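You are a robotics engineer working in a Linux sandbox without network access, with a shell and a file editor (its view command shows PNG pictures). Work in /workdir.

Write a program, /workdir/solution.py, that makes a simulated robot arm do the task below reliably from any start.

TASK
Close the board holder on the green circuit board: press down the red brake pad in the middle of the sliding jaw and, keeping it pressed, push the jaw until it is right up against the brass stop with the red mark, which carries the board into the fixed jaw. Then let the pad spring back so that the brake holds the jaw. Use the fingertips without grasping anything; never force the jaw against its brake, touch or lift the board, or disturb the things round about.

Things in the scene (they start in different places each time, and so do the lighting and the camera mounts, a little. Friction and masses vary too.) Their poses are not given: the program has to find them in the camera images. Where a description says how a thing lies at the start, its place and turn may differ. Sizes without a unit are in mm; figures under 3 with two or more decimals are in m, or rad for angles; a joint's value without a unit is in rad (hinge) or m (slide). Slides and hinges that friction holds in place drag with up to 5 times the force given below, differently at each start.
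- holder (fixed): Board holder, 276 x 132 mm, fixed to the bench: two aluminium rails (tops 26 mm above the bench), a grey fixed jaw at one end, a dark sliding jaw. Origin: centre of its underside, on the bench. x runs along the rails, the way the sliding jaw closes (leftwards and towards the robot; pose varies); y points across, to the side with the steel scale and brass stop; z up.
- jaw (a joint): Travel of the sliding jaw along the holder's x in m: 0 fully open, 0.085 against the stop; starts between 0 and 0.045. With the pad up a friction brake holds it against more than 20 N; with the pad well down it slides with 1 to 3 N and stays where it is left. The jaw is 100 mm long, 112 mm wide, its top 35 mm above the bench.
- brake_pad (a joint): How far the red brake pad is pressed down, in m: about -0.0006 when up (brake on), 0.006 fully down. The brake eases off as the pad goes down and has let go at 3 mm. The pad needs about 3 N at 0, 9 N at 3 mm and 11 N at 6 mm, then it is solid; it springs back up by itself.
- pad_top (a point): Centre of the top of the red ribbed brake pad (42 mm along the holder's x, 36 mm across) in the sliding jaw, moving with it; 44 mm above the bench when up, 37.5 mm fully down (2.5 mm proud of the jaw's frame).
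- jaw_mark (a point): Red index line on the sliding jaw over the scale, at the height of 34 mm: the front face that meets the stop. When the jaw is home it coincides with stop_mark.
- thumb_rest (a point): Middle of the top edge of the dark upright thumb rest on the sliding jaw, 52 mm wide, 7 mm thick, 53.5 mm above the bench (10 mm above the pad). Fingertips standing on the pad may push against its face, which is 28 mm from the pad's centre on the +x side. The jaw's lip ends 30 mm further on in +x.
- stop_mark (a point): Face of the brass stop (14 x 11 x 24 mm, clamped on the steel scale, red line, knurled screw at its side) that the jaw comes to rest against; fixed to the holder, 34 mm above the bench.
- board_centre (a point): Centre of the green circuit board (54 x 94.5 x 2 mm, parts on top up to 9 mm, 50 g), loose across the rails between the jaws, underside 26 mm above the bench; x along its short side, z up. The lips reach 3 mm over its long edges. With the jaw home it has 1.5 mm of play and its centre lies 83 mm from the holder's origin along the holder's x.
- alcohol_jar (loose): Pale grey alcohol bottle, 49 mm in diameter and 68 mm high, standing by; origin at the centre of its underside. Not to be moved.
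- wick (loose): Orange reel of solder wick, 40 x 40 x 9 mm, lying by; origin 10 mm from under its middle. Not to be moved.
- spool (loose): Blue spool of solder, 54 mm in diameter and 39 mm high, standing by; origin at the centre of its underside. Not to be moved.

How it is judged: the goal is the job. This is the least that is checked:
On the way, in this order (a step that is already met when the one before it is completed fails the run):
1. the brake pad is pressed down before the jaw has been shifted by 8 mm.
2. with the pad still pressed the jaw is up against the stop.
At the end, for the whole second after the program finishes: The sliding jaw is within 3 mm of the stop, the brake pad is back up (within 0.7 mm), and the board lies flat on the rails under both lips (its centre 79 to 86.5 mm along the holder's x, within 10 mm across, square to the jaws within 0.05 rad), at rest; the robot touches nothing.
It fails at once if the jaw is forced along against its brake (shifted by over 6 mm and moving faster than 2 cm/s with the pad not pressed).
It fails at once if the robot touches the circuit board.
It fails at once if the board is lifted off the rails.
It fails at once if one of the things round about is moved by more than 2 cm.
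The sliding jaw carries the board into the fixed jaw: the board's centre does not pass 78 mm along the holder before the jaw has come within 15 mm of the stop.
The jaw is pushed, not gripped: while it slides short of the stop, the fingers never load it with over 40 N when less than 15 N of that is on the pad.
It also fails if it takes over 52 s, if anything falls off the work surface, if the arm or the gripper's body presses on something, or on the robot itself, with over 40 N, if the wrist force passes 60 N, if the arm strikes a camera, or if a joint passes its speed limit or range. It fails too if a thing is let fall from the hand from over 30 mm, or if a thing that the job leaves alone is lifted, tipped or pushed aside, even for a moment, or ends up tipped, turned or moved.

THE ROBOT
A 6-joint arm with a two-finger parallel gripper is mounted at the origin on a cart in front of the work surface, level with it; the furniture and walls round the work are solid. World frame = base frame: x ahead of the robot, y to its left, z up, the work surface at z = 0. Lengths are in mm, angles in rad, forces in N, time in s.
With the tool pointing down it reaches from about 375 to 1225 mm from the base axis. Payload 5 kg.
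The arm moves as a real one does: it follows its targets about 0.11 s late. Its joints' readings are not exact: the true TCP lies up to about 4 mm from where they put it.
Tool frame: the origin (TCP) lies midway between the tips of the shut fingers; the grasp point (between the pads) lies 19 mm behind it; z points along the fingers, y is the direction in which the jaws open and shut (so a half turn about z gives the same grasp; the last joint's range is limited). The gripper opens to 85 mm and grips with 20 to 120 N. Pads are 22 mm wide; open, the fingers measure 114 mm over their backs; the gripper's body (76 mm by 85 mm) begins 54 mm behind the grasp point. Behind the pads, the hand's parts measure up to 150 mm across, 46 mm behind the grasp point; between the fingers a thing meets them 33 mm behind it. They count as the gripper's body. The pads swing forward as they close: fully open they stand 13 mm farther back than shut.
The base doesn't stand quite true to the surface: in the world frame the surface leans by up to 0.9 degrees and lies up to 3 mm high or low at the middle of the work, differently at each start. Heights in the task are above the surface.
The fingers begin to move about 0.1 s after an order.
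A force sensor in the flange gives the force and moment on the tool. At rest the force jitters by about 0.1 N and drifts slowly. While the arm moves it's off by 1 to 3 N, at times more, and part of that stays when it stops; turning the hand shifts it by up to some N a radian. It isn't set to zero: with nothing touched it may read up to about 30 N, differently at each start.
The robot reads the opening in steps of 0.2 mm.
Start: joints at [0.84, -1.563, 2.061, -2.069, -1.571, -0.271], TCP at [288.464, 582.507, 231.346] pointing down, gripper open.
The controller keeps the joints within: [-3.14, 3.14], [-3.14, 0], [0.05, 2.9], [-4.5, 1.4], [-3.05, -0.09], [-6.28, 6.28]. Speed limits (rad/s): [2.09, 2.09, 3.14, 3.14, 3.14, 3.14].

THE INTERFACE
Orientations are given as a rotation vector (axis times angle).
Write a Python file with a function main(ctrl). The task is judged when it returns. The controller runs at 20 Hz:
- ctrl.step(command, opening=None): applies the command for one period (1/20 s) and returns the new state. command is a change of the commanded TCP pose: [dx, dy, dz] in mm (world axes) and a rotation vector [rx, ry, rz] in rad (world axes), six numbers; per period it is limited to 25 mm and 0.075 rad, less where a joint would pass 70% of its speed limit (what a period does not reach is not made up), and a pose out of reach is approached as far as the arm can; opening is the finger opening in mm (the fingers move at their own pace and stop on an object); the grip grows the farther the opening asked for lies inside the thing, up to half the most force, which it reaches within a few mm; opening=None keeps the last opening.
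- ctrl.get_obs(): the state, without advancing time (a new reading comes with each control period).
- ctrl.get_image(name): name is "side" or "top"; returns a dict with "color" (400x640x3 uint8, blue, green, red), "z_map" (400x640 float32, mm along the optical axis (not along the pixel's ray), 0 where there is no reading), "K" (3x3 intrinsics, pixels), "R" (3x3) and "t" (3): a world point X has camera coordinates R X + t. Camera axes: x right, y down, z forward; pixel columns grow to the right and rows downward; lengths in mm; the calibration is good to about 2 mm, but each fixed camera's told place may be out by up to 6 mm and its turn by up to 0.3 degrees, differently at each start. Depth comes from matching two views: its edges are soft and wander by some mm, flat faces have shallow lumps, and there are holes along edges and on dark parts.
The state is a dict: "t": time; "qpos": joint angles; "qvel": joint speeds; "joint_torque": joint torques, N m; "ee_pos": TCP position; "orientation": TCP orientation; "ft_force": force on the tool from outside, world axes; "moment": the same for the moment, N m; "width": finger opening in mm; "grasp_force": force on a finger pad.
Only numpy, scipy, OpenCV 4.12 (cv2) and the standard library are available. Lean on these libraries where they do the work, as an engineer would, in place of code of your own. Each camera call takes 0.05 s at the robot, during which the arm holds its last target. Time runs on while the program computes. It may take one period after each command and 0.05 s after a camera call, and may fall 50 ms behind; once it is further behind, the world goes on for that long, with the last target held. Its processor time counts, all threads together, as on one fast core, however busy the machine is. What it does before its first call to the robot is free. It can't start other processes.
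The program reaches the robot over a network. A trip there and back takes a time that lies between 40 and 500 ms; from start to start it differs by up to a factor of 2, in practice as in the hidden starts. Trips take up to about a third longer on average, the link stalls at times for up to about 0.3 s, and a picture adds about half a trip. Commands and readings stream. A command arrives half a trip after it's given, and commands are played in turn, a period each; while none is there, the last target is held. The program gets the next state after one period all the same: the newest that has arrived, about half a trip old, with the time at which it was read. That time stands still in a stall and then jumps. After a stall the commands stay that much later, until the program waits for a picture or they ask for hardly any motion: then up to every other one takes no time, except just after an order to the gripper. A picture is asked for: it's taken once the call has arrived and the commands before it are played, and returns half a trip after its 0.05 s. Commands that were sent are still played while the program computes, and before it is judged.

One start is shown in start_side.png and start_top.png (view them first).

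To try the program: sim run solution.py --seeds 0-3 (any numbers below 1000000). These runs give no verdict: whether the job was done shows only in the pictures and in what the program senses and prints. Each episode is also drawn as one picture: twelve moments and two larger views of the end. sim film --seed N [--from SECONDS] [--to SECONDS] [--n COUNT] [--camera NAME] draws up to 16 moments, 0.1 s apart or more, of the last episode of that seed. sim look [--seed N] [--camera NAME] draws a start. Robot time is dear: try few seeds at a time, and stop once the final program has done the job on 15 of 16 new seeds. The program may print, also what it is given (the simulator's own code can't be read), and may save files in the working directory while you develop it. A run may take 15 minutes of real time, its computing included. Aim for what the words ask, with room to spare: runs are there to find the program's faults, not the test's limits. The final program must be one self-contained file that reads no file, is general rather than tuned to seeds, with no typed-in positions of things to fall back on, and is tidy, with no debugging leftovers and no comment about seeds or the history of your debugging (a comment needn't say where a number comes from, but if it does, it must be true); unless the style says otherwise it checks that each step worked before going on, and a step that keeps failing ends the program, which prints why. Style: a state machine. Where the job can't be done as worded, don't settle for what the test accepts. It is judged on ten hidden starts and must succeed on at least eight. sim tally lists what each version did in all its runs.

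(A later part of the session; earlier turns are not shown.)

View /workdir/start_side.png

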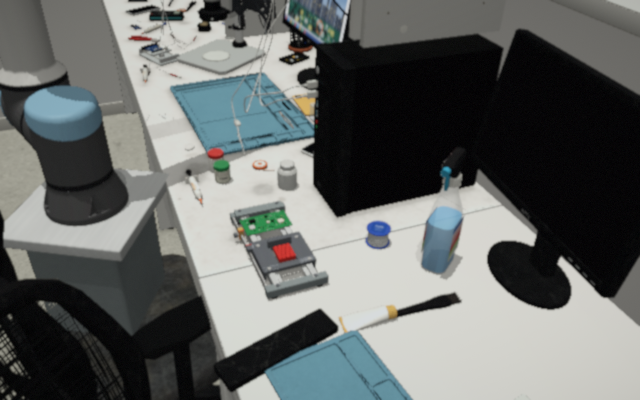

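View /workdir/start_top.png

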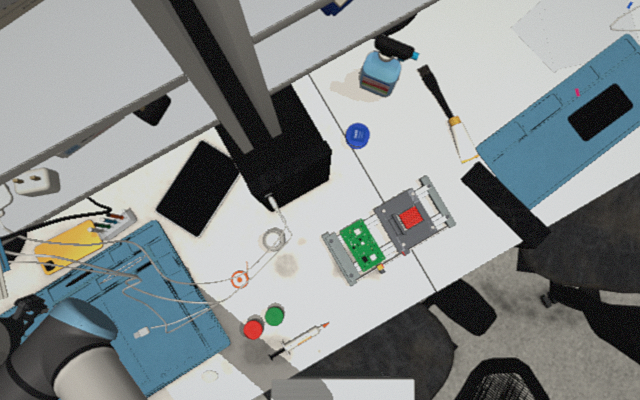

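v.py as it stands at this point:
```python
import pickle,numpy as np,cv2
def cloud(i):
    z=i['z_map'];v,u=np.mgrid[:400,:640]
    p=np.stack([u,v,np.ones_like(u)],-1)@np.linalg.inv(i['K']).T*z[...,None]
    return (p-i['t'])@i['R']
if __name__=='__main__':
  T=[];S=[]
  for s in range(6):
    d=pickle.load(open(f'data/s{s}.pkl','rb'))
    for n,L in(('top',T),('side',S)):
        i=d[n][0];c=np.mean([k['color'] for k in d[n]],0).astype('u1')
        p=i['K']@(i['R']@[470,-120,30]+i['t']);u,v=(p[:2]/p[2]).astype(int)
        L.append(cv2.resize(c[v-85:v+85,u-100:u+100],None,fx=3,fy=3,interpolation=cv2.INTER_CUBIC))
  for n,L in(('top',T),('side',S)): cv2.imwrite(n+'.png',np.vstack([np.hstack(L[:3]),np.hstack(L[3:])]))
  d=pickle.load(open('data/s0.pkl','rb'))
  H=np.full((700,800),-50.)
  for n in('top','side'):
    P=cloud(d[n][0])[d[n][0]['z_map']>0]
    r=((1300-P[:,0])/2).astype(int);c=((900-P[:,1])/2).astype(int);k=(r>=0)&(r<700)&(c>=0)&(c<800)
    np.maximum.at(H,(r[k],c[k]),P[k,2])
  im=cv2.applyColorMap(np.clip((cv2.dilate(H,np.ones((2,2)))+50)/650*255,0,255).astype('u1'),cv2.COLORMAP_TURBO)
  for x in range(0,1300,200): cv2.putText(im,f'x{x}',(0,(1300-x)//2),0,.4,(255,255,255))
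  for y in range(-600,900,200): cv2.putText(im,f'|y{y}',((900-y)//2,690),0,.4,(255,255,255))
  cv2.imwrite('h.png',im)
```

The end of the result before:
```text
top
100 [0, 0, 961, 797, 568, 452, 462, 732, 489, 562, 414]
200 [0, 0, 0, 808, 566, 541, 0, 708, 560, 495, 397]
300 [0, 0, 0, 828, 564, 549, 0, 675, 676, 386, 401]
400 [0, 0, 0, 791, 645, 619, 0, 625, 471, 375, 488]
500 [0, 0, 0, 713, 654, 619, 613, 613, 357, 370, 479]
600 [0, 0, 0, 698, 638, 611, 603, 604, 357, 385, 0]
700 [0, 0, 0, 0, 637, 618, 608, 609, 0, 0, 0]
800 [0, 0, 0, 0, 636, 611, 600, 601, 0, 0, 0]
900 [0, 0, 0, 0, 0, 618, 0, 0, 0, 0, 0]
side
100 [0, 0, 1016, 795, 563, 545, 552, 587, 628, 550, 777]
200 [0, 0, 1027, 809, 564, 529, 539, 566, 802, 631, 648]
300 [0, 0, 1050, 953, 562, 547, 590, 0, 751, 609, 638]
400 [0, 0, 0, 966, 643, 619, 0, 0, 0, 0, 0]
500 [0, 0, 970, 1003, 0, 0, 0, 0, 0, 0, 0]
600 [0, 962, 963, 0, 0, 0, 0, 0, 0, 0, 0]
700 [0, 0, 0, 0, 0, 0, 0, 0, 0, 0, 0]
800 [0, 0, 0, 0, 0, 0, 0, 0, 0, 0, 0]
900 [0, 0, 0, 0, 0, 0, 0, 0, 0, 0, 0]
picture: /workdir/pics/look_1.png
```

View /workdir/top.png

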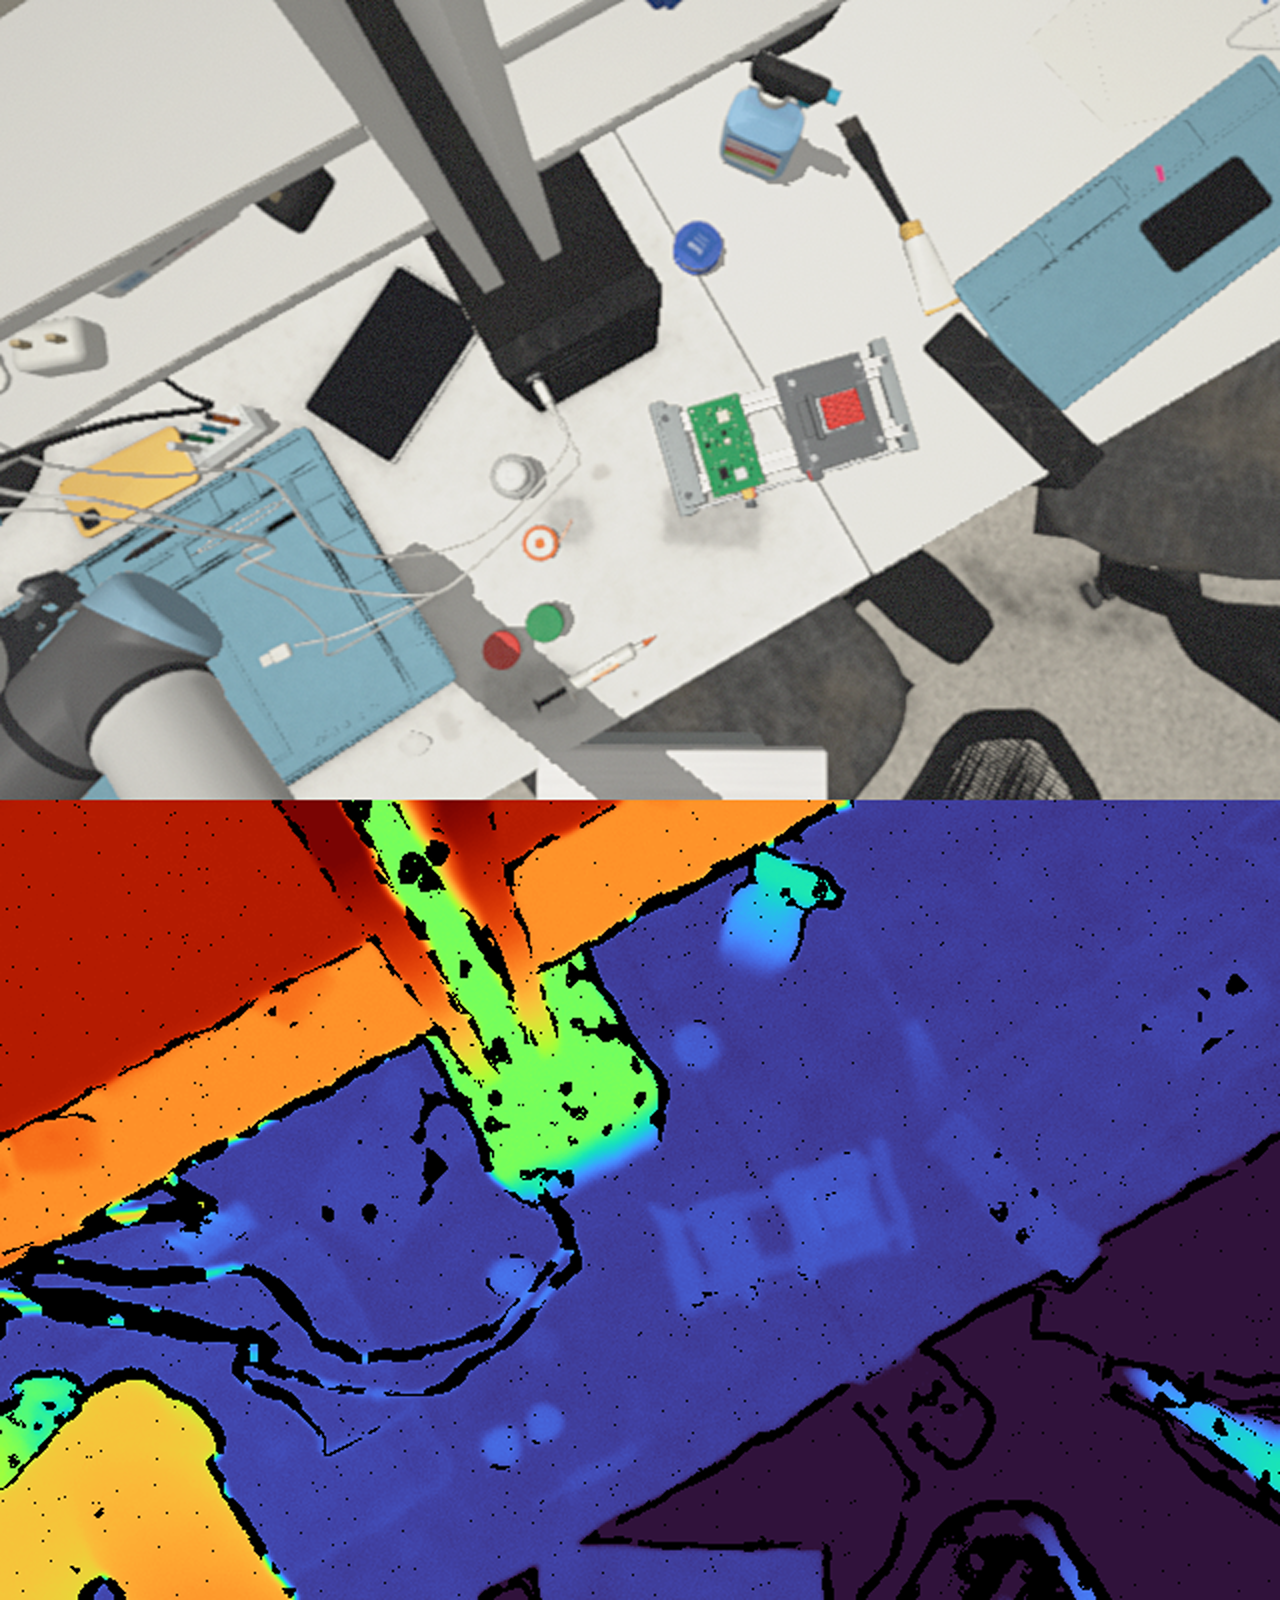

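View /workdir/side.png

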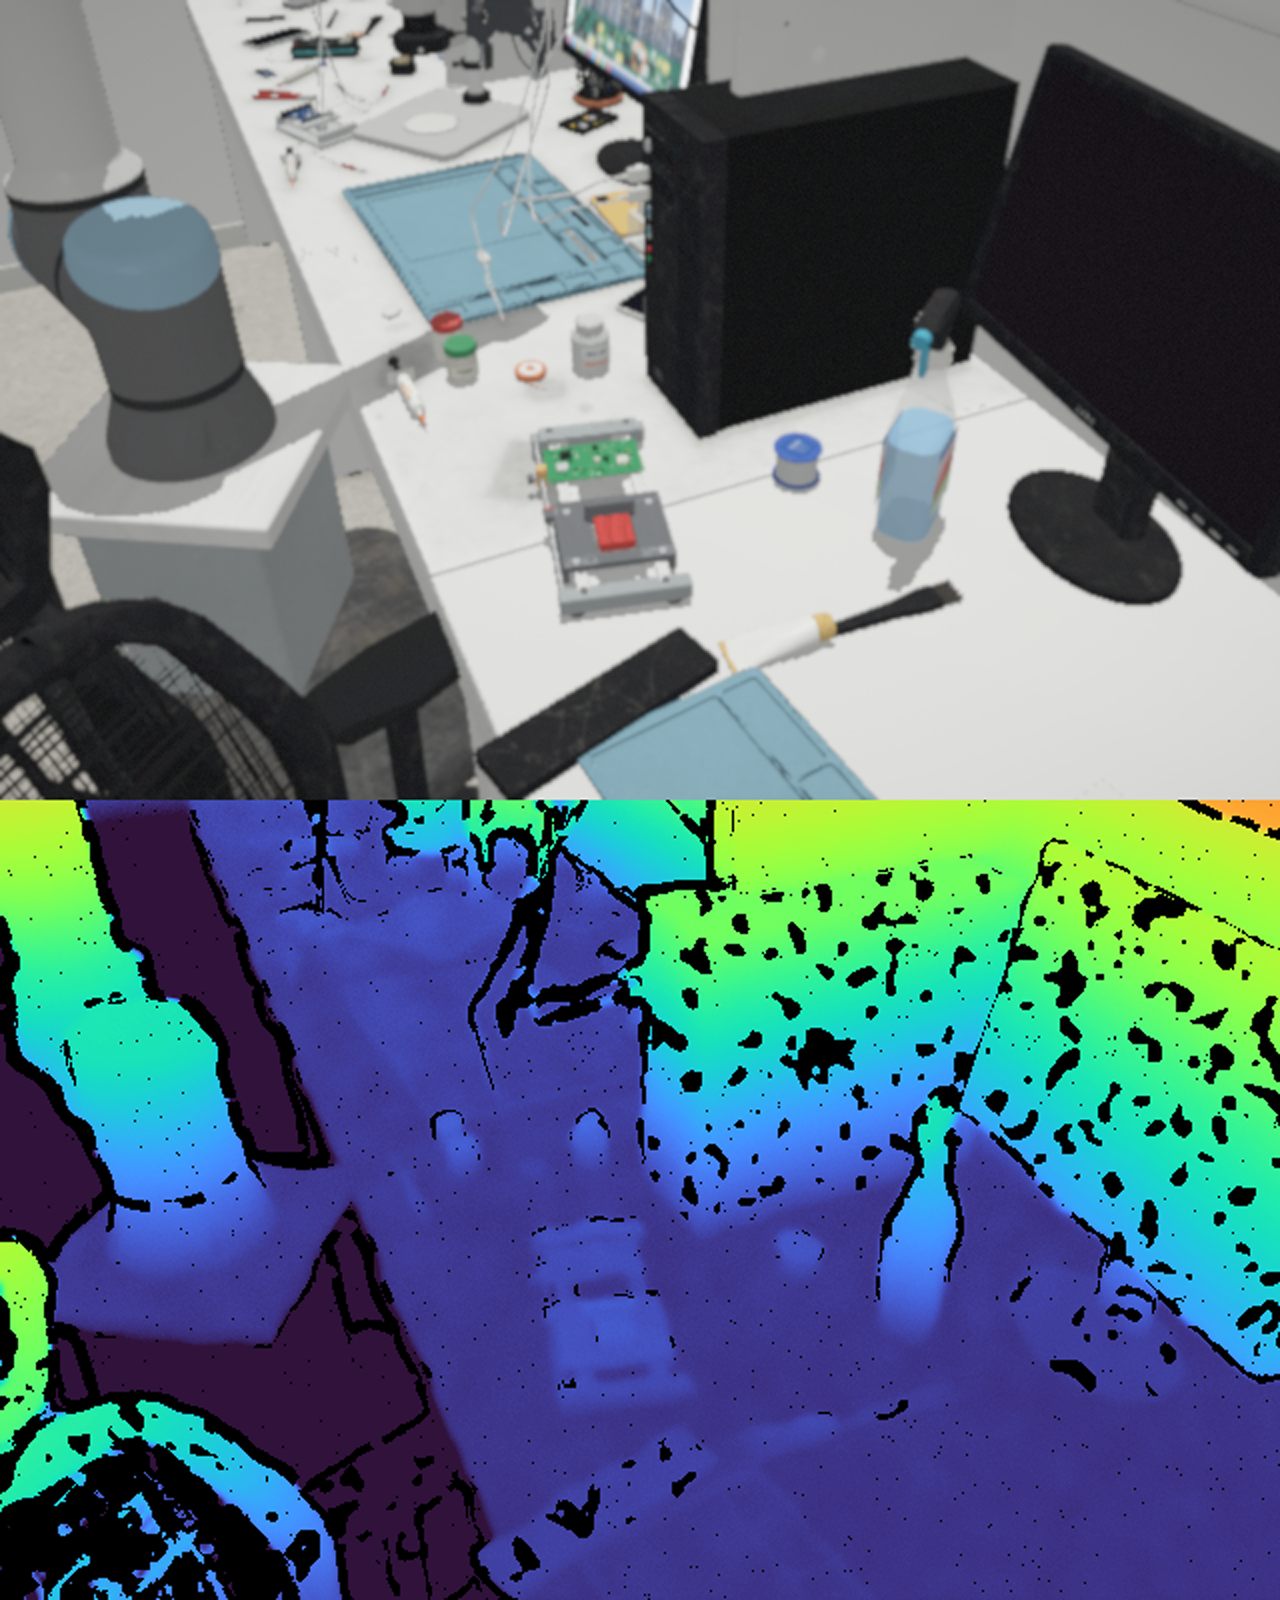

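```bash
cd /workdir; cat > per.py <<'E'
import cv2
import numpy as np
from scipy import ndimage
from scipy.spatial.transform import Rotation

PAD_HEIGHT = 44.0
JAW_HEIGHT = 35.0
BOARD_HEIGHT = 28.0

class StepFailed(Exception):
    """A step did not have the result it should have."""

def unit(v):
    return v / np.linalg.norm(v)

class View:
    """Averaged pictures from one camera, with their points in the world frame."""

    def __init__(self, shots):
        self.K, self.R, self.t = (np.asarray(shots[0][k], float) for k in "KRt")
        self.eye = -self.R.T @ self.t
        self.color = np.mean([s["color"] for s in shots], axis=0, dtype=np.float32)
        self.depth = shots[0]["z_map"]

    def rays(self, u, v):
        return np.stack([u, v, np.ones_like(u)], -1) @ np.linalg.inv(self.K).T @ self.R

    def points(self, u, v):
        z = self.depth[v, u]
        return (self.eye + self.rays(u, v) * z[:, None])[z > 0]

    def blobs(self, mask):
        """Yield (centre, area in mm2) of the patches of a mask, taken as level faces."""
        count, labels, stats, _ = cv2.connectedComponentsWithStats(mask.astype(np.uint8))
        for i in range(1, count):
            if stats[i, cv2.CC_STAT_AREA] < 60:
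                continue
            v, u = np.nonzero(labels == i)
            points = self.points(u, v)
            if len(points) < 20:
                continue
            centre = np.median(points, axis=0)
            z = (self.R @ centre + self.t)[2]
            yield centre, len(u) * z**3 / (self.K[0, 0] * self.K[1, 1] * (self.eye[2] - centre[2]))

    def bench(self, near):
        v, u = np.mgrid[0:self.depth.shape[0]:3, 0:self.depth.shape[1]:3].reshape(2, -1)
        p = self.points(u, v) - [near[0], near[1], 0]
        p = p[(np.hypot(p[:, 0], p[:, 1]) < 300) & (np.abs(p[:, 2]) < 25)]
        A = np.c_[p[:, :2], np.ones(len(p))]
        fit = np.array([0, 0, np.median(p[:, 2])])
        for band in (8, 4, 3, 2.5):
            keep = np.abs(A @ fit - p[:, 2]) < band
            fit = np.linalg.lstsq(A[keep], p[keep, 2], rcond=None)[0]
        return np.array([near[0], near[1], fit[2]]), unit(np.array([-fit[0], -fit[1], 1]))

    def plan(self, origin, axes, xs, ys):
        step = xs[1] - xs[0]
        corner = origin + axes @ [xs[0], ys[0], 0]
        H = self.K @ np.c_[self.R @ axes[:, :2] * step, self.R @ corner + self.t]
        return cv2.warpPerspective(self.color, H, (len(xs), len(ys)), flags=cv2.INTER_CUBIC | cv2.WARP_INVERSE_MAP)

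def redness(c):
    b, g, r = cv2.split(c)
    return (r - np.maximum(g, b)) / (r + 20)
def greenness(c):
    b, g, r = cv2.split(c)
    return (g - np.maximum(r, b)) / (g + 20)
def frame(ahead, up):
    y = unit(np.cross(up, ahead))
    return np.c_[np.cross(y, up), y, up]
E
cat > t1.py <<'E'
from per import *
import pickle
out=[]
for s in range(6):
    d=pickle.load(open(f'data/s{s}.pkl','rb'));row=[]
    for n in('top','side'):
        V=View(d[n])
        reds=list(V.blobs(redness(V.color)>.3));gr=list(V.blobs(greenness(V.color)>.15))
        c=[(p,a,b,ab) for p,a in reds for b,ab in gr if 900<a<3200 and 2500<ab<7000 and 60<np.linalg.norm(p-b)<190]
        p,a,b,ab=c[0]
        o,up=V.bench(p);ax=frame(b-p,up)
        xs=np.arange(-100,240,1.);ys=np.arange(-90,91,1.)
        sc=[];A=np.radians(np.arange(-8,8.1,.25))
        for t in A:
            a2=ax@Rotation.from_rotvec([0,0,t]).as_matrix()
            g=np.log(V.plan(o+up*35,a2,np.arange(-60,70.),np.arange(-70,71.)).mean(2)+20)
            sc.append((np.diff(g[20:-20].mean(0))**2).sum()+(np.diff(g[:,20:-20].mean(1))**2).sum())
        ax=ax@Rotation.from_rotvec([0,0,A[np.argmax(sc)]]).as_matrix()
        print(s,n,len(c),p.round(1),int(a),int(ab),o[2].round(1),np.degrees(up[:2]).round(2),np.degrees(np.arctan2(ax[1,0],ax[0,0])).round(2),np.degrees(A[np.argmax(sc)]))
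        im=V.plan(o+up*35,ax,np.arange(-100,240,.4),np.arange(-80,95,.4)).clip(0,255).astype('u1')
        for x in range(-100,240,20):cv2.putText(im,f'|{x}',(int((x+100)/.4)-1,432),0,.35,(255,0,0))
        row.append(im)
    out.append(np.hstack(row))
cv2.imwrite('r.png',np.vstack(out[:3]))
E
python3 t1.py
```

View /workdir/r.png

```text
0 top 1 [ 526.4 -172.5   48.7] 1583 5671 7.0 [ 0.2  -0.11] 106.12 -1.0
0 side 1 [ 522.5 -176.    42.1] 2123 6074 -2.0 [ 0.17 -0.26] 106.3 -1.0
1 top 1 [ 520.6 -180.3   36. ] 1619 5863 -6.0 [0.75 0.33] 130.32 0.25
1 side 1 [ 527.2 -190.    38.1] 2153 5964 -4.0 [0.54 0.47] 129.85 -0.5
2 top 1 [ 515.  -104.8   45.8] 1596 5845 3.1 [-0.39 -0.59] 108.46 -0.5
2 side 1 [ 514.2 -104.7   38.4] 2120 6022 -2.6 [-0.61 -0.82] 108.54 -0.5
3 top 1 [ 527.9 -104.1   40.8] 1546 5717 -0.4 [-0.83  0.08] 121.12 -0.25
3 side 1 [ 531.1 -106.2   37.2] 2180 5750 -3.7 [-0.87  0.16] 120.8 -0.7500000000000001
4 top 1 [ 510.  -140.7   43.1] 1593 5759 -0.2 [0.55 0.41] 107.85 0.25
4 side 1 [ 514.9 -153.4   48.8] 1891 5649 7.2 [0.48 0.44] 108.12 -0.5
5 top 1 [ 529.1 -205.6   31.8] 1594 5885 -9.6 [-0.09 -0.28] 113.4 0.5
5 side 1 [ 527.7 -206.1   39.1] 2159 6078 -2.2 [-0.04 -0.48] 113.64 -0.5
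```

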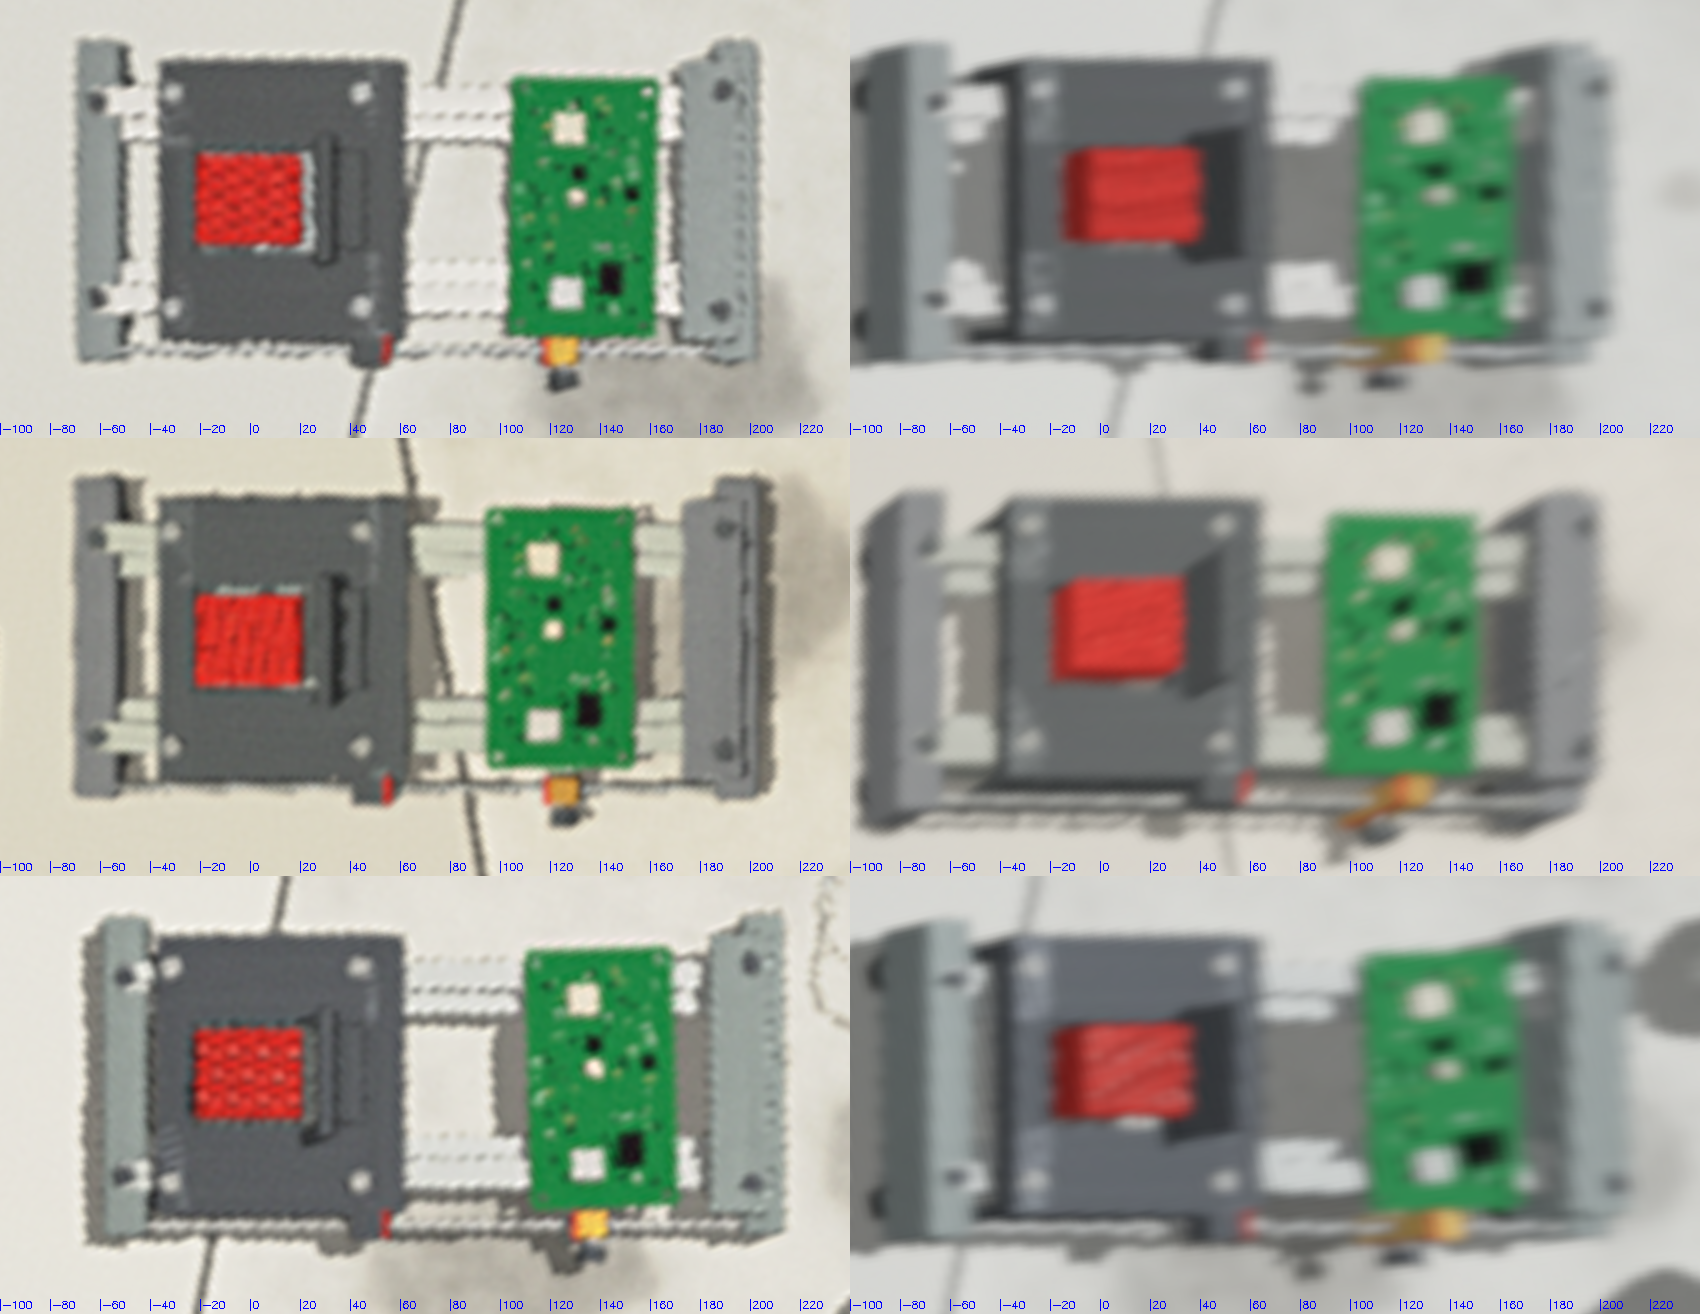

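```bash
cd /workdir; cat per.py > exp.py; cat >> exp.py <<'E'
import pickle
def main(ctrl):
    res=[]
    for n in('top','side'):
        V=View([ctrl.get_image(n)])
        reds=list(V.blobs(redness(V.color)>.3));gr=list(V.blobs(greenness(V.color)>.15))
        p,b=[(p,b) for p,a in reds for b,ab in gr if 900<a<3200 and 2500<ab<7000 and 60<np.linalg.norm(p-b)<190][0]
        o,up=V.bench(p);ax=frame(b-p,up)
        sc=[];A=np.radians(np.arange(-8,8.1,.25))
        for t in A:
            a2=ax@Rotation.from_rotvec([0,0,t]).as_matrix()
            g=np.log(V.plan(o+up*35,a2,np.arange(-60,70.),np.arange(-70,71.)).mean(2)+20)
            sc.append((np.diff(g[20:-20].mean(0))**2).sum()+(np.diff(g[:,20:-20].mean(1))**2).sum())
        ax=ax@Rotation.from_rotvec([0,0,A[np.argmax(sc)]]).as_matrix()
        res.append((p,ax[:,0],up))
    p,x,up=np.mean(res,0);ax=frame(x,unit(up));p[2]=44
    o=ctrl.step(np.zeros(6),0);S=dict(o=o,c=o['ee_pos'].copy());log=[]
    def step(d,r=(0,0,0)):
        S['c']=S['c']+d;o=S['o']=ctrl.step(np.r_[d,r]);log.append(np.r_[o['t'],(S['c']-p)@ax,(o['ee_pos']-p)@ax,o['ft_force']@ax,o['moment']@ax]);return o
    def wait(n):
        for _ in range(n):step(np.zeros(3))
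    R0=Rotation.from_rotvec(o['orientation'])
    pol=lambda q:np.array([np.hypot(q[0],q[1]),np.arctan2(q[1],q[0]),q[2]])
    a=pol(S['c']);g=pol(p)
    sw=Rotation.from_rotvec([0,0,g[1]-a[1]])
    rv=min([(Rotation.from_matrix(ax*[s,-s,-1])*(sw*R0).inv()).as_rotvec() for s in(1,-1)],key=np.linalg.norm);print(rv)
    def go(b,T,rv):
        a=pol(S['c']);n=int(T*20);s0=0
        for i in range(1,n+1):
            s=(1-np.cos(np.pi*i/n))/2;q=a+(np.array(b)-a)*s
            step(np.array([q[0]*np.cos(q[1]),q[0]*np.sin(q[1]),q[2]])-S['c'],np.array(rv)*(s-s0));s0=s
    go([400,a[1],300],1.6,[0,0,0]);go([400,g[1],300],2.5,sw.as_rotvec());go([g[0],g[1],130],1.8,rv);go([g[0],g[1],58],1,[0,0,0]);wait(25)
    print(S['o']['qpos'],S['o']['width']);n0=len(log)-5
    f0=np.mean([l[7:10] for l in log[-5:]],0);F=lambda:log[-1][7:10]-f0
    for _ in range(120):
        if F()[2]>2:break
        step(-ax[:,2]*.2)
    for _ in range(160):
        if F()[2]>14:break
        step(-ax[:,2]*.06)
    wait(15)
    for _ in range(10):step(ax[:,2]*.1)
    wait(10)
    for i in range(400):
        if F()[0]<-20:break
        step(ax[:,0]*(.6 if i<95 else .1))
    wait(15)
    for _ in range(10):step(-ax[:,0]*.1)
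    for _ in range(20):step(ax[:,2]*.5)
    for _ in range(20):step(ax[:,2]*3)
    for _ in range(20):step(ax[:,2]*2-ax[:,0]*4)
    wait(10)
    L=np.array(log);L[:,7:]-=L[n0:n0+5,7:].mean(0)
    pickle.dump(dict(L=L,n0=n0,top=[ctrl.get_image('top')],side=[ctrl.get_image('side')]),open('/workdir/data/exp.pkl','wb'))
E
sim run exp.py --seeds 0; python3 -c "
import pickle,numpy as np,cv2
np.set_printoptions(suppress=True,precision=2,linewidth=200,threshold=100000)
d=pickle.load(open('data/exp.pkl','rb'));L=d['L'];print(L[:d['n0']:8,:10]);print(L[d['n0']::4,:10])
cv2.imwrite('e.png',np.hstack([d[n][0]['color'] for n in('top','side')]))"; ls pics
```

```text
seed 0: ran (39.53 s)
  peaks (forces smoothed over 0.04 s; joint_speed as a share of its limit): {'wrist_N': 44.13, 'joint_speed': 0.43}
  printed:
    [ 7.11177833e-04  5.11490714e-03 -9.69313629e-01]
    [-0.63816669 -1.49601496  2.38614403 -2.45601978 -1.57095639  0.64861534] 0.0
seed 0 drawn, picture: /workdir/pics/film_7_0.png
1 run
[[  0.55 790.88  15.84 184.45 791.32  15.43 184.28   9.69  -0.57   0.05]
 [  0.96 757.74  46.42 196.87 783.49  22.61 187.15  10.59  -0.65  -0.57]
 [  1.35 690.46 108.49 222.08 736.28  66.08 205.03  10.37   0.19  -1.22]
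 [  1.76 628.45 165.7  245.3  666.36 130.52 231.36  10.76  -0.54  -1.12]
 [  2.16 607.22 184.52 253.12 616.   177.13 250.12  10.18  -0.12  -0.46]
 [  2.56 575.73 153.95 253.33 601.61 178.56 253.17  10.76  -0.06   0.28]
 [  2.95 489.69  96.8  253.84 553.42 135.92 253.49  10.36  -1.59   0.74]
 [  3.35 358.25  58.32 254.46 450.35  80.   254.07   7.43  -1.75   0.23]
 [  3.76 221.53  66.44 254.95 309.09  55.78 254.69   6.14  -4.56   1.17]
 [  4.14 124.89 102.91 255.21 186.89  76.24 255.07   3.37  -3.44  -0.57]
 [  4.56  87.37 125.67 255.28 105.69 113.82 255.25   4.13  -4.18  -1.  ]
 [  4.95  79.07 114.62 239.98  86.32 124.96 254.12   3.78  -3.26  -0.02]
 [  5.35  54.82  79.4  192.55  72.27 104.89 227.12   2.59  -2.76   1.57]
 [  5.75  25.32  36.56 134.87  44.95  65.26 173.74   0.48  -1.85   0.8 ]
 [  6.16   4.38   6.16  93.93  16.57  23.94 117.9    0.46   0.35   0.18]
 [  6.55   0.31   0.25  82.08   1.55   2.05  88.22  -0.61   1.27  -0.38]
 [  6.95   0.17   0.14  44.37   0.16   0.12  72.58  -0.41   1.06   1.16]
 [  7.36   0.06   0.04  14.44   0.12   0.1   30.2   -0.35   0.28   0.3 ]
 [  7.76   0.05   0.04  14.     0.1    0.09  14.01   0.03  -0.06  -0.09]
 [  8.16   0.05   0.04  14.     0.05   0.04  14.    -0.12  -0.1    0.05]]
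[[  8.44   0.05   0.04  14.     0.05   0.04  14.     0.08   0.05   0.05]
 [  8.66   0.05   0.04  14.     0.05   0.04  14.    -0.03   0.01  -0.09]
 [  8.86   0.05   0.04  13.2    0.05   0.04  14.    -0.14  -0.08  -0.05]
 [  9.06   0.05   0.04  12.4    0.05   0.04  13.44  -0.31   0.73   0.08]
 [  9.26   0.05   0.04  11.6    0.05   0.05  12.65  -0.41   0.7    0.54]
 [  9.45   0.05   0.04  10.8    0.06   0.05  11.88  -0.33   0.53   0.28]
 [  9.65   0.05   0.04  10.     0.06   0.05  11.11  -0.92   0.69   0.4 ]
 [  9.86   0.05   0.04   9.2    0.05   0.04  10.34  -0.68   0.82   0.41]
 [ 10.06   0.05   0.04   8.4    0.05   0.05   9.55  -0.41   0.42   0.65]
 [ 10.25   0.05   0.04   7.6    0.05   0.05   8.78  -0.49   0.72   0.64]
 [ 10.45   0.05   0.04   6.8    0.05   0.05   7.98  -0.2    0.43   0.32]
 [ 10.66   0.05   0.04   6.     0.05   0.04   7.14  -0.83   0.12   0.57]
 [ 10.86   0.05   0.04   5.2    0.05   0.05   6.35  -0.28   0.53   0.81]
 [ 11.04   0.05   0.04   4.4    0.05   0.04   5.61  -0.34   0.42   0.33]
 [ 11.24   0.05   0.04   3.6    0.05   0.05   4.81  -0.34   0.77  -0.22]
 [ 11.46   0.05   0.04   2.8    0.05   0.04   3.95  -0.54   0.56  -0.15]
 [ 11.66   0.05   0.04   2.     0.05   0.05   3.15  -0.3    0.68   0.4 ]
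 [ 11.85   0.05   0.04   1.2    0.05   0.04   2.39  -0.23   0.63   0.93]
 [ 12.06   0.05   0.04   0.54   0.04   0.01   1.6    0.9    0.86   2.88]
 [ 12.25   0.05   0.04   0.3    0.03  -0.     0.89   2.03   1.68   5.25]
 [ 12.46   0.05   0.04   0.06   0.03  -0.01   0.48   2.78   2.6    6.51]
 [ 12.66   0.05   0.04  -0.18   0.03  -0.01   0.26   2.93   2.19   7.55]
 [ 12.86   0.05   0.04  -0.42   0.03  -0.02   0.03   3.18   2.59   7.88]
 [ 13.05   0.05   0.04  -0.66   0.03  -0.02  -0.18   3.18   2.71   8.7 ]
 [ 13.26   0.05   0.04  -0.9    0.02  -0.03  -0.41   3.45   2.96   9.35]
 [ 13.45   0.05   0.04  -1.14   0.02  -0.03  -0.64   3.86   3.54   9.74]
 [ 13.65   0.05   0.04  -1.38   0.02  -0.03  -0.88   3.73   3.5    9.53]
 [ 13.85   0.05   0.04  -1.62   0.02  -0.03  -1.1    3.72   3.39   9.79]
 [ 14.06   0.05   0.04  -1.86   0.02  -0.03  -1.35   4.12   3.49   9.9 ]
 [ 14.25   0.05   0.04  -2.1    0.02  -0.03  -1.58   4.04   3.6   10.13]
 [ 14.46   0.05   0.04  -2.34   0.03  -0.04  -1.83   3.74   3.57   9.99]
 [ 14.66   0.05   0.04  -2.58   0.02  -0.04  -2.07   3.87   3.79   9.92]
 [ 14.86   0.05   0.04  -2.82   0.02  -0.04  -2.3    3.81   3.73  10.06]
 [ 15.04   0.05   0.04  -3.06   0.02  -0.04  -2.52   3.93   3.74   9.99]
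 [ 15.26   0.05   0.04  -3.3    0.02  -0.04  -2.78   3.86   3.86  10.4 ]
 [ 15.44   0.05   0.04  -3.54   0.02  -0.04  -3.     3.83   3.89  10.39]
 [ 15.66   0.05   0.04  -3.78   0.02  -0.05  -3.26   3.69   3.4   10.09]
 [ 15.86   0.05   0.04  -4.02   0.02  -0.04  -3.5    3.99   3.61  10.4 ]
 [ 16.05   0.05   0.04  -4.26   0.02  -0.05  -3.72   4.23   3.68  10.47]
 [ 16.26   0.05   0.04  -4.5    0.03  -0.05  -3.97   4.39   3.51  10.71]
 [ 16.4    0.05   0.04  -4.74  -0.03  -0.07  -4.09   4.7    5.28  13.9 ]
 [ 16.65   0.05   0.04  -4.8   -0.28  -0.12  -4.17   4.94   7.55  19.43]
 [ 16.86   0.05   0.04  -4.8   -0.4   -0.14  -4.2    4.85   8.57  21.16]
 [ 17.04   0.05   0.04  -4.8   -0.41  -0.14  -4.2    4.8    8.83  21.22]
 [ 17.25   0.05   0.04  -4.8   -0.4   -0.14  -4.2    5.06   8.83  21.04]
 [ 17.45   0.05   0.04  -4.4   -0.41  -0.14  -4.2    4.9    8.61  21.2 ]
 [ 17.66   0.05   0.04  -4.    -0.36  -0.09  -4.06   0.92   5.51  10.54]
 [ 17.86   0.05   0.04  -3.8   -0.35  -0.08  -3.74   0.93   4.89   9.75]
 [ 18.06   0.05   0.04  -3.8   -0.35  -0.08  -3.44   0.46   4.73   9.96]
 [ 18.26   0.05   0.04  -3.8   -0.35  -0.08  -3.42   0.47   4.67  10.17]
 [ 18.45   2.45   0.04  -3.8   -0.34  -0.08  -3.42   0.42   4.83  10.06]
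 [ 18.66   4.85   0.04  -3.8    0.78  -0.13  -3.17  -5.28   6.57   9.47]
 [ 18.85   7.25   0.04  -3.8    3.06  -0.13  -3.17  -5.68   6.68   9.81]
 [ 19.06   9.65   0.04  -3.8    5.56  -0.14  -3.17  -6.41   6.43   9.95]
 [ 19.25  12.05   0.04  -3.8    7.87  -0.14  -3.17  -5.42   6.64  10.06]
 [ 19.44  14.45   0.04  -3.8   10.17  -0.14  -3.17  -5.72   6.64   9.57]
 [ 19.65  16.85   0.04  -3.8   12.67  -0.15  -3.17  -5.28   6.18  10.52]
 [ 19.86  19.25   0.04  -3.8   15.17  -0.15  -3.17  -5.95   6.65   9.94]
 [ 20.05  21.65   0.04  -3.8   17.48  -0.16  -3.17  -5.65   6.56   9.9 ]
 [ 20.25  24.05   0.04  -3.8   19.88  -0.16  -3.18  -5.82   6.51   9.75]
 [ 20.45  26.45   0.04  -3.8   22.28  -0.16  -3.18  -6.02   6.2    9.75]
 [ 20.66  28.85   0.04  -3.8   24.78  -0.17  -3.18  -6.09   5.85   9.49]
 [ 20.86  31.25   0.04  -3.8   27.19  -0.17  -3.18  -6.21   6.39  10.31]
 [ 21.06  33.65   0.04  -3.8   29.59  -0.17  -3.18  -6.04   6.68   9.97]
 [ 21.25  36.05   0.04  -3.8   31.89  -0.18  -3.18  -5.91   6.06  10.46]
 [ 21.46  38.45   0.04  -3.8   34.4   -0.18  -3.19  -5.08   6.25   9.7 ]
 [ 21.65  40.85   0.04  -3.8   36.7   -0.18  -3.19  -5.33   5.99   9.65]
 [ 21.85  43.25   0.04  -3.8   39.1   -0.19  -3.19  -5.79   5.56  10.52]
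 [ 22.05  45.65   0.04  -3.8   41.5   -0.19  -3.19  -5.57   6.43  10.39]
 [ 22.15  48.05   0.04  -3.8   42.71  -0.19  -3.19  -5.63   6.23   9.76]
 [ 22.45  50.45   0.04  -3.8   45.31  -0.2   -3.2   -5.37   5.82  10.2 ]
 [ 22.66  52.85   0.04  -3.8   46.92  -0.2   -3.19  -6.04   6.31   9.97]
 [ 22.85  55.25   0.04  -3.8   49.2   -0.21  -3.19  -5.49   5.72  10.02]
 [ 23.06  57.15   0.04  -3.8   51.7   -0.21  -3.19  -6.52   6.6   10.5 ]
 [ 23.26  57.55   0.04  -3.8   54.11  -0.21  -3.19  -5.57   6.42  10.28]
 [ 23.46  57.95   0.04  -3.8   56.22  -0.21  -3.2   -5.65   5.93  10.36]
 [ 23.66  58.35   0.04  -3.8   56.91  -0.22  -3.19  -6.13   6.17   9.96]
 [ 23.86  58.75   0.04  -3.8   57.32  -0.22  -3.19  -6.18   6.09   9.9 ]
 [ 24.06  59.15   0.04  -3.8   57.71  -0.22  -3.19  -6.09   6.04   9.45]
 [ 24.06  59.55   0.04  -3.8   57.71  -0.22  -3.19  -6.09   6.04   9.45]
 [ 24.45  59.95   0.04  -3.8   58.2   -0.22  -3.19  -6.5    5.91   9.78]
 [ 24.66  60.35   0.04  -3.8   58.88  -0.22  -3.2   -5.43   5.81  10.1 ]
 [ 24.84  60.75   0.04  -3.8   59.28  -0.22  -3.2   -5.58   5.81  10.17]
 [ 25.04  61.15   0.04  -3.8   59.69  -0.22  -3.19  -5.98   6.14   9.95]
 [ 25.26  61.55   0.04  -3.8   60.12  -0.22  -3.2   -5.84   6.14   9.76]
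 [ 25.46  61.95   0.04  -3.8   60.52  -0.22  -3.2   -5.66   6.17   9.77]
 [ 25.66  62.35   0.04  -3.8   60.91  -0.22  -3.19  -6.73   5.97  10.01]
 [ 25.85  62.75   0.04  -3.8   61.01  -0.26  -3.07 -10.05   7.41  10.29]
 [ 26.06  63.15   0.04  -3.8   61.3   -0.38  -2.96 -10.4    5.95  10.83]
 [ 26.26  63.55   0.04  -3.8   61.61  -0.48  -2.89 -10.87   4.83  10.24]
 [ 26.46  63.95   0.04  -3.8   61.94  -0.57  -2.82 -11.12   4.24  10.13]
 [ 26.65  64.35   0.04  -3.8   62.27  -0.63  -2.77 -11.53   3.55   9.81]
 [ 26.85  64.75   0.04  -3.8   62.63  -0.69  -2.73 -11.66   3.32   9.83]
 [ 26.92  65.15   0.04  -3.8   62.76  -0.71  -2.73 -11.69   2.75   9.66]
 [ 27.26  65.55   0.04  -3.8   63.14  -0.75  -2.68 -11.8    2.08   9.51]
 [ 27.46  65.95   0.04  -3.8   63.79  -0.79  -2.67 -11.64   1.43   9.74]
 [ 27.66  66.35   0.04  -3.8   64.23  -0.82  -2.65 -11.21   1.05   9.78]
 [ 27.85  66.75   0.04  -3.8   64.59  -0.83  -2.65 -11.38   1.49   9.79]
 [ 28.06  67.15   0.04  -3.8   65.    -0.84  -2.64 -11.52   0.95   9.92]
 [ 28.26  67.55   0.04  -3.8   65.4   -0.85  -2.63 -10.99   1.2    9.54]
 [ 28.42  67.95   0.04  -3.8   65.72  -0.86  -2.63 -11.18   1.08  10.2 ]
 [ 28.42  68.35   0.04  -3.8   65.72  -0.86  -2.63 -11.18   1.08  10.2 ]
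 [ 28.86  68.75   0.04  -3.8   66.22  -0.87  -2.62 -11.21   0.51   9.76]
 [ 29.05  69.15   0.04  -3.8   66.93  -0.87  -2.63 -11.26   0.69   9.87]
 [ 29.26  69.55   0.04  -3.8   67.42  -0.88  -2.62 -11.54   0.76   9.77]
 [ 29.46  69.95   0.04  -3.8   67.81  -0.87  -2.62 -11.51   0.7    9.65]
 [ 29.66  70.35   0.04  -3.8   68.21  -0.88  -2.62 -11.65   0.57   9.43]
 [ 29.86  70.75   0.04  -3.8   68.61  -0.88  -2.63 -11.26   0.16   9.58]
 [ 30.06  71.15   0.04  -3.8   69.    -0.88  -2.62 -11.42   0.46   9.92]
 [ 30.15  71.55   0.04  -3.8   69.18  -0.88  -2.62 -11.51   0.69  10.05]
 [ 30.45  71.95   0.04  -3.8   69.58  -0.88  -2.61 -11.77   0.34   9.69]
 [ 30.65  72.35   0.04  -3.8   70.16  -0.88  -2.63 -11.29   0.2    9.91]
 [ 30.86  72.75   0.04  -3.8   70.61  -0.88  -2.63 -11.38   0.37  10.31]
 [ 31.06  73.15   0.04  -3.8   71.    -0.88  -2.63 -11.62   0.42  10.17]
 [ 31.26  73.55   0.04  -3.8   71.39  -0.88  -2.62 -11.5    0.3    9.95]
 [ 31.46  73.95   0.04  -3.8   71.79  -0.88  -2.63 -11.27   0.33  10.05]
 [ 31.66  74.35   0.04  -3.8   72.19  -0.88  -2.63 -11.32   0.43   9.96]
 [ 31.82  74.75   0.04  -3.8   72.51  -0.89  -2.63 -11.44   0.18  10.21]
 [ 32.06  75.15   0.04  -3.8   72.88  -0.89  -2.62 -11.65   0.34  10.27]
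 [ 32.26  75.55   0.04  -3.8   73.29  -0.89  -2.63 -11.26   0.23   9.97]
 [ 32.46  75.95   0.04  -3.8   73.77  -0.89  -2.63 -11.04   0.36   9.97]
 [ 32.66  76.35   0.04  -3.8   74.03  -0.89  -2.59 -15.63   0.01   6.4 ]
 [ 32.86  76.75   0.04  -3.8   74.13  -0.89  -2.55 -21.19  -0.46   0.77]
 [ 33.06  76.75   0.04  -3.8   74.22  -0.9   -2.51 -26.92  -0.93  -4.53]
 [ 33.26  76.75   0.04  -3.8   74.24  -0.89  -2.5  -28.1   -1.32  -5.57]
 [ 33.46  76.75   0.04  -3.8   74.24  -0.9   -2.5  -27.88  -1.41  -5.5 ]
 [ 33.66  76.65   0.04  -3.8   74.24  -0.89  -2.5  -28.03  -1.18  -5.66]
 [ 33.86  76.25   0.04  -3.8   74.21  -0.89  -2.5  -27.51  -1.17  -5.03]
 [ 34.06  75.85   0.04  -3.8   74.09  -0.86  -2.54 -22.76  -0.3    0.13]
 [ 34.26  75.75   0.04  -2.3   74.    -0.86  -2.59 -16.81   0.84   5.93]
 [ 34.45  75.75   0.04  -0.3   74.01  -0.8   -1.94 -16.2   -0.48   2.96]
 [ 34.66  75.75   0.04   1.7   74.02  -0.78   0.06 -16.58  -1.85  -0.95]
 [ 34.86  75.75   0.04   3.7   74.13  -0.52   1.69 -24.72  -7.14 -21.07]
 [ 35.06  75.75   0.04   5.7   74.21  -0.14   3.33 -29.12  -5.77 -29.44]
 [ 35.25  75.75   0.04  15.2   74.27   0.11   5.07 -30.48  -2.99 -30.39]
 [ 35.44  75.75   0.04  27.2   74.61   0.32  10.25  -2.12   0.28   0.72]
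 [ 35.66  75.75   0.04  39.2   75.74   0.05  22.97  -0.47   0.01  -0.42]
 [ 35.86  75.75   0.04  51.2   75.74   0.04  34.99   0.22   0.89  -0.51]
 [ 36.06  75.75   0.04  63.2   75.74   0.03  46.99   0.1   -0.08  -0.14]
 [ 36.24  63.75   0.04  72.2   75.74   0.04  57.98  -0.42   1.05  -0.85]
 [ 36.45  47.75   0.04  80.2   69.63   0.02  68.97   0.06   0.88  -0.49]
 [ 36.65  31.75   0.04  88.2   54.03   0.02  77.06  -0.32   1.01  -0.87]
 [ 36.86  15.75   0.04  96.2   37.37   0.02  85.39  -0.31   1.09  -0.28]
 [ 37.06  -0.25   0.04 104.2   21.37   0.02  93.39  -0.52   0.34  -0.23]
 [ 37.26  -4.25   0.04 106.2    5.37   0.02 101.39  -0.5    0.65   0.35]
 [ 37.46  -4.25   0.04 106.2   -4.02  -0.02 106.11  -0.68   0.22   0.24]]
film_7_0.png
look_1.png
```

View /workdir/pics/film_7_0.png

View /workdir/e.png

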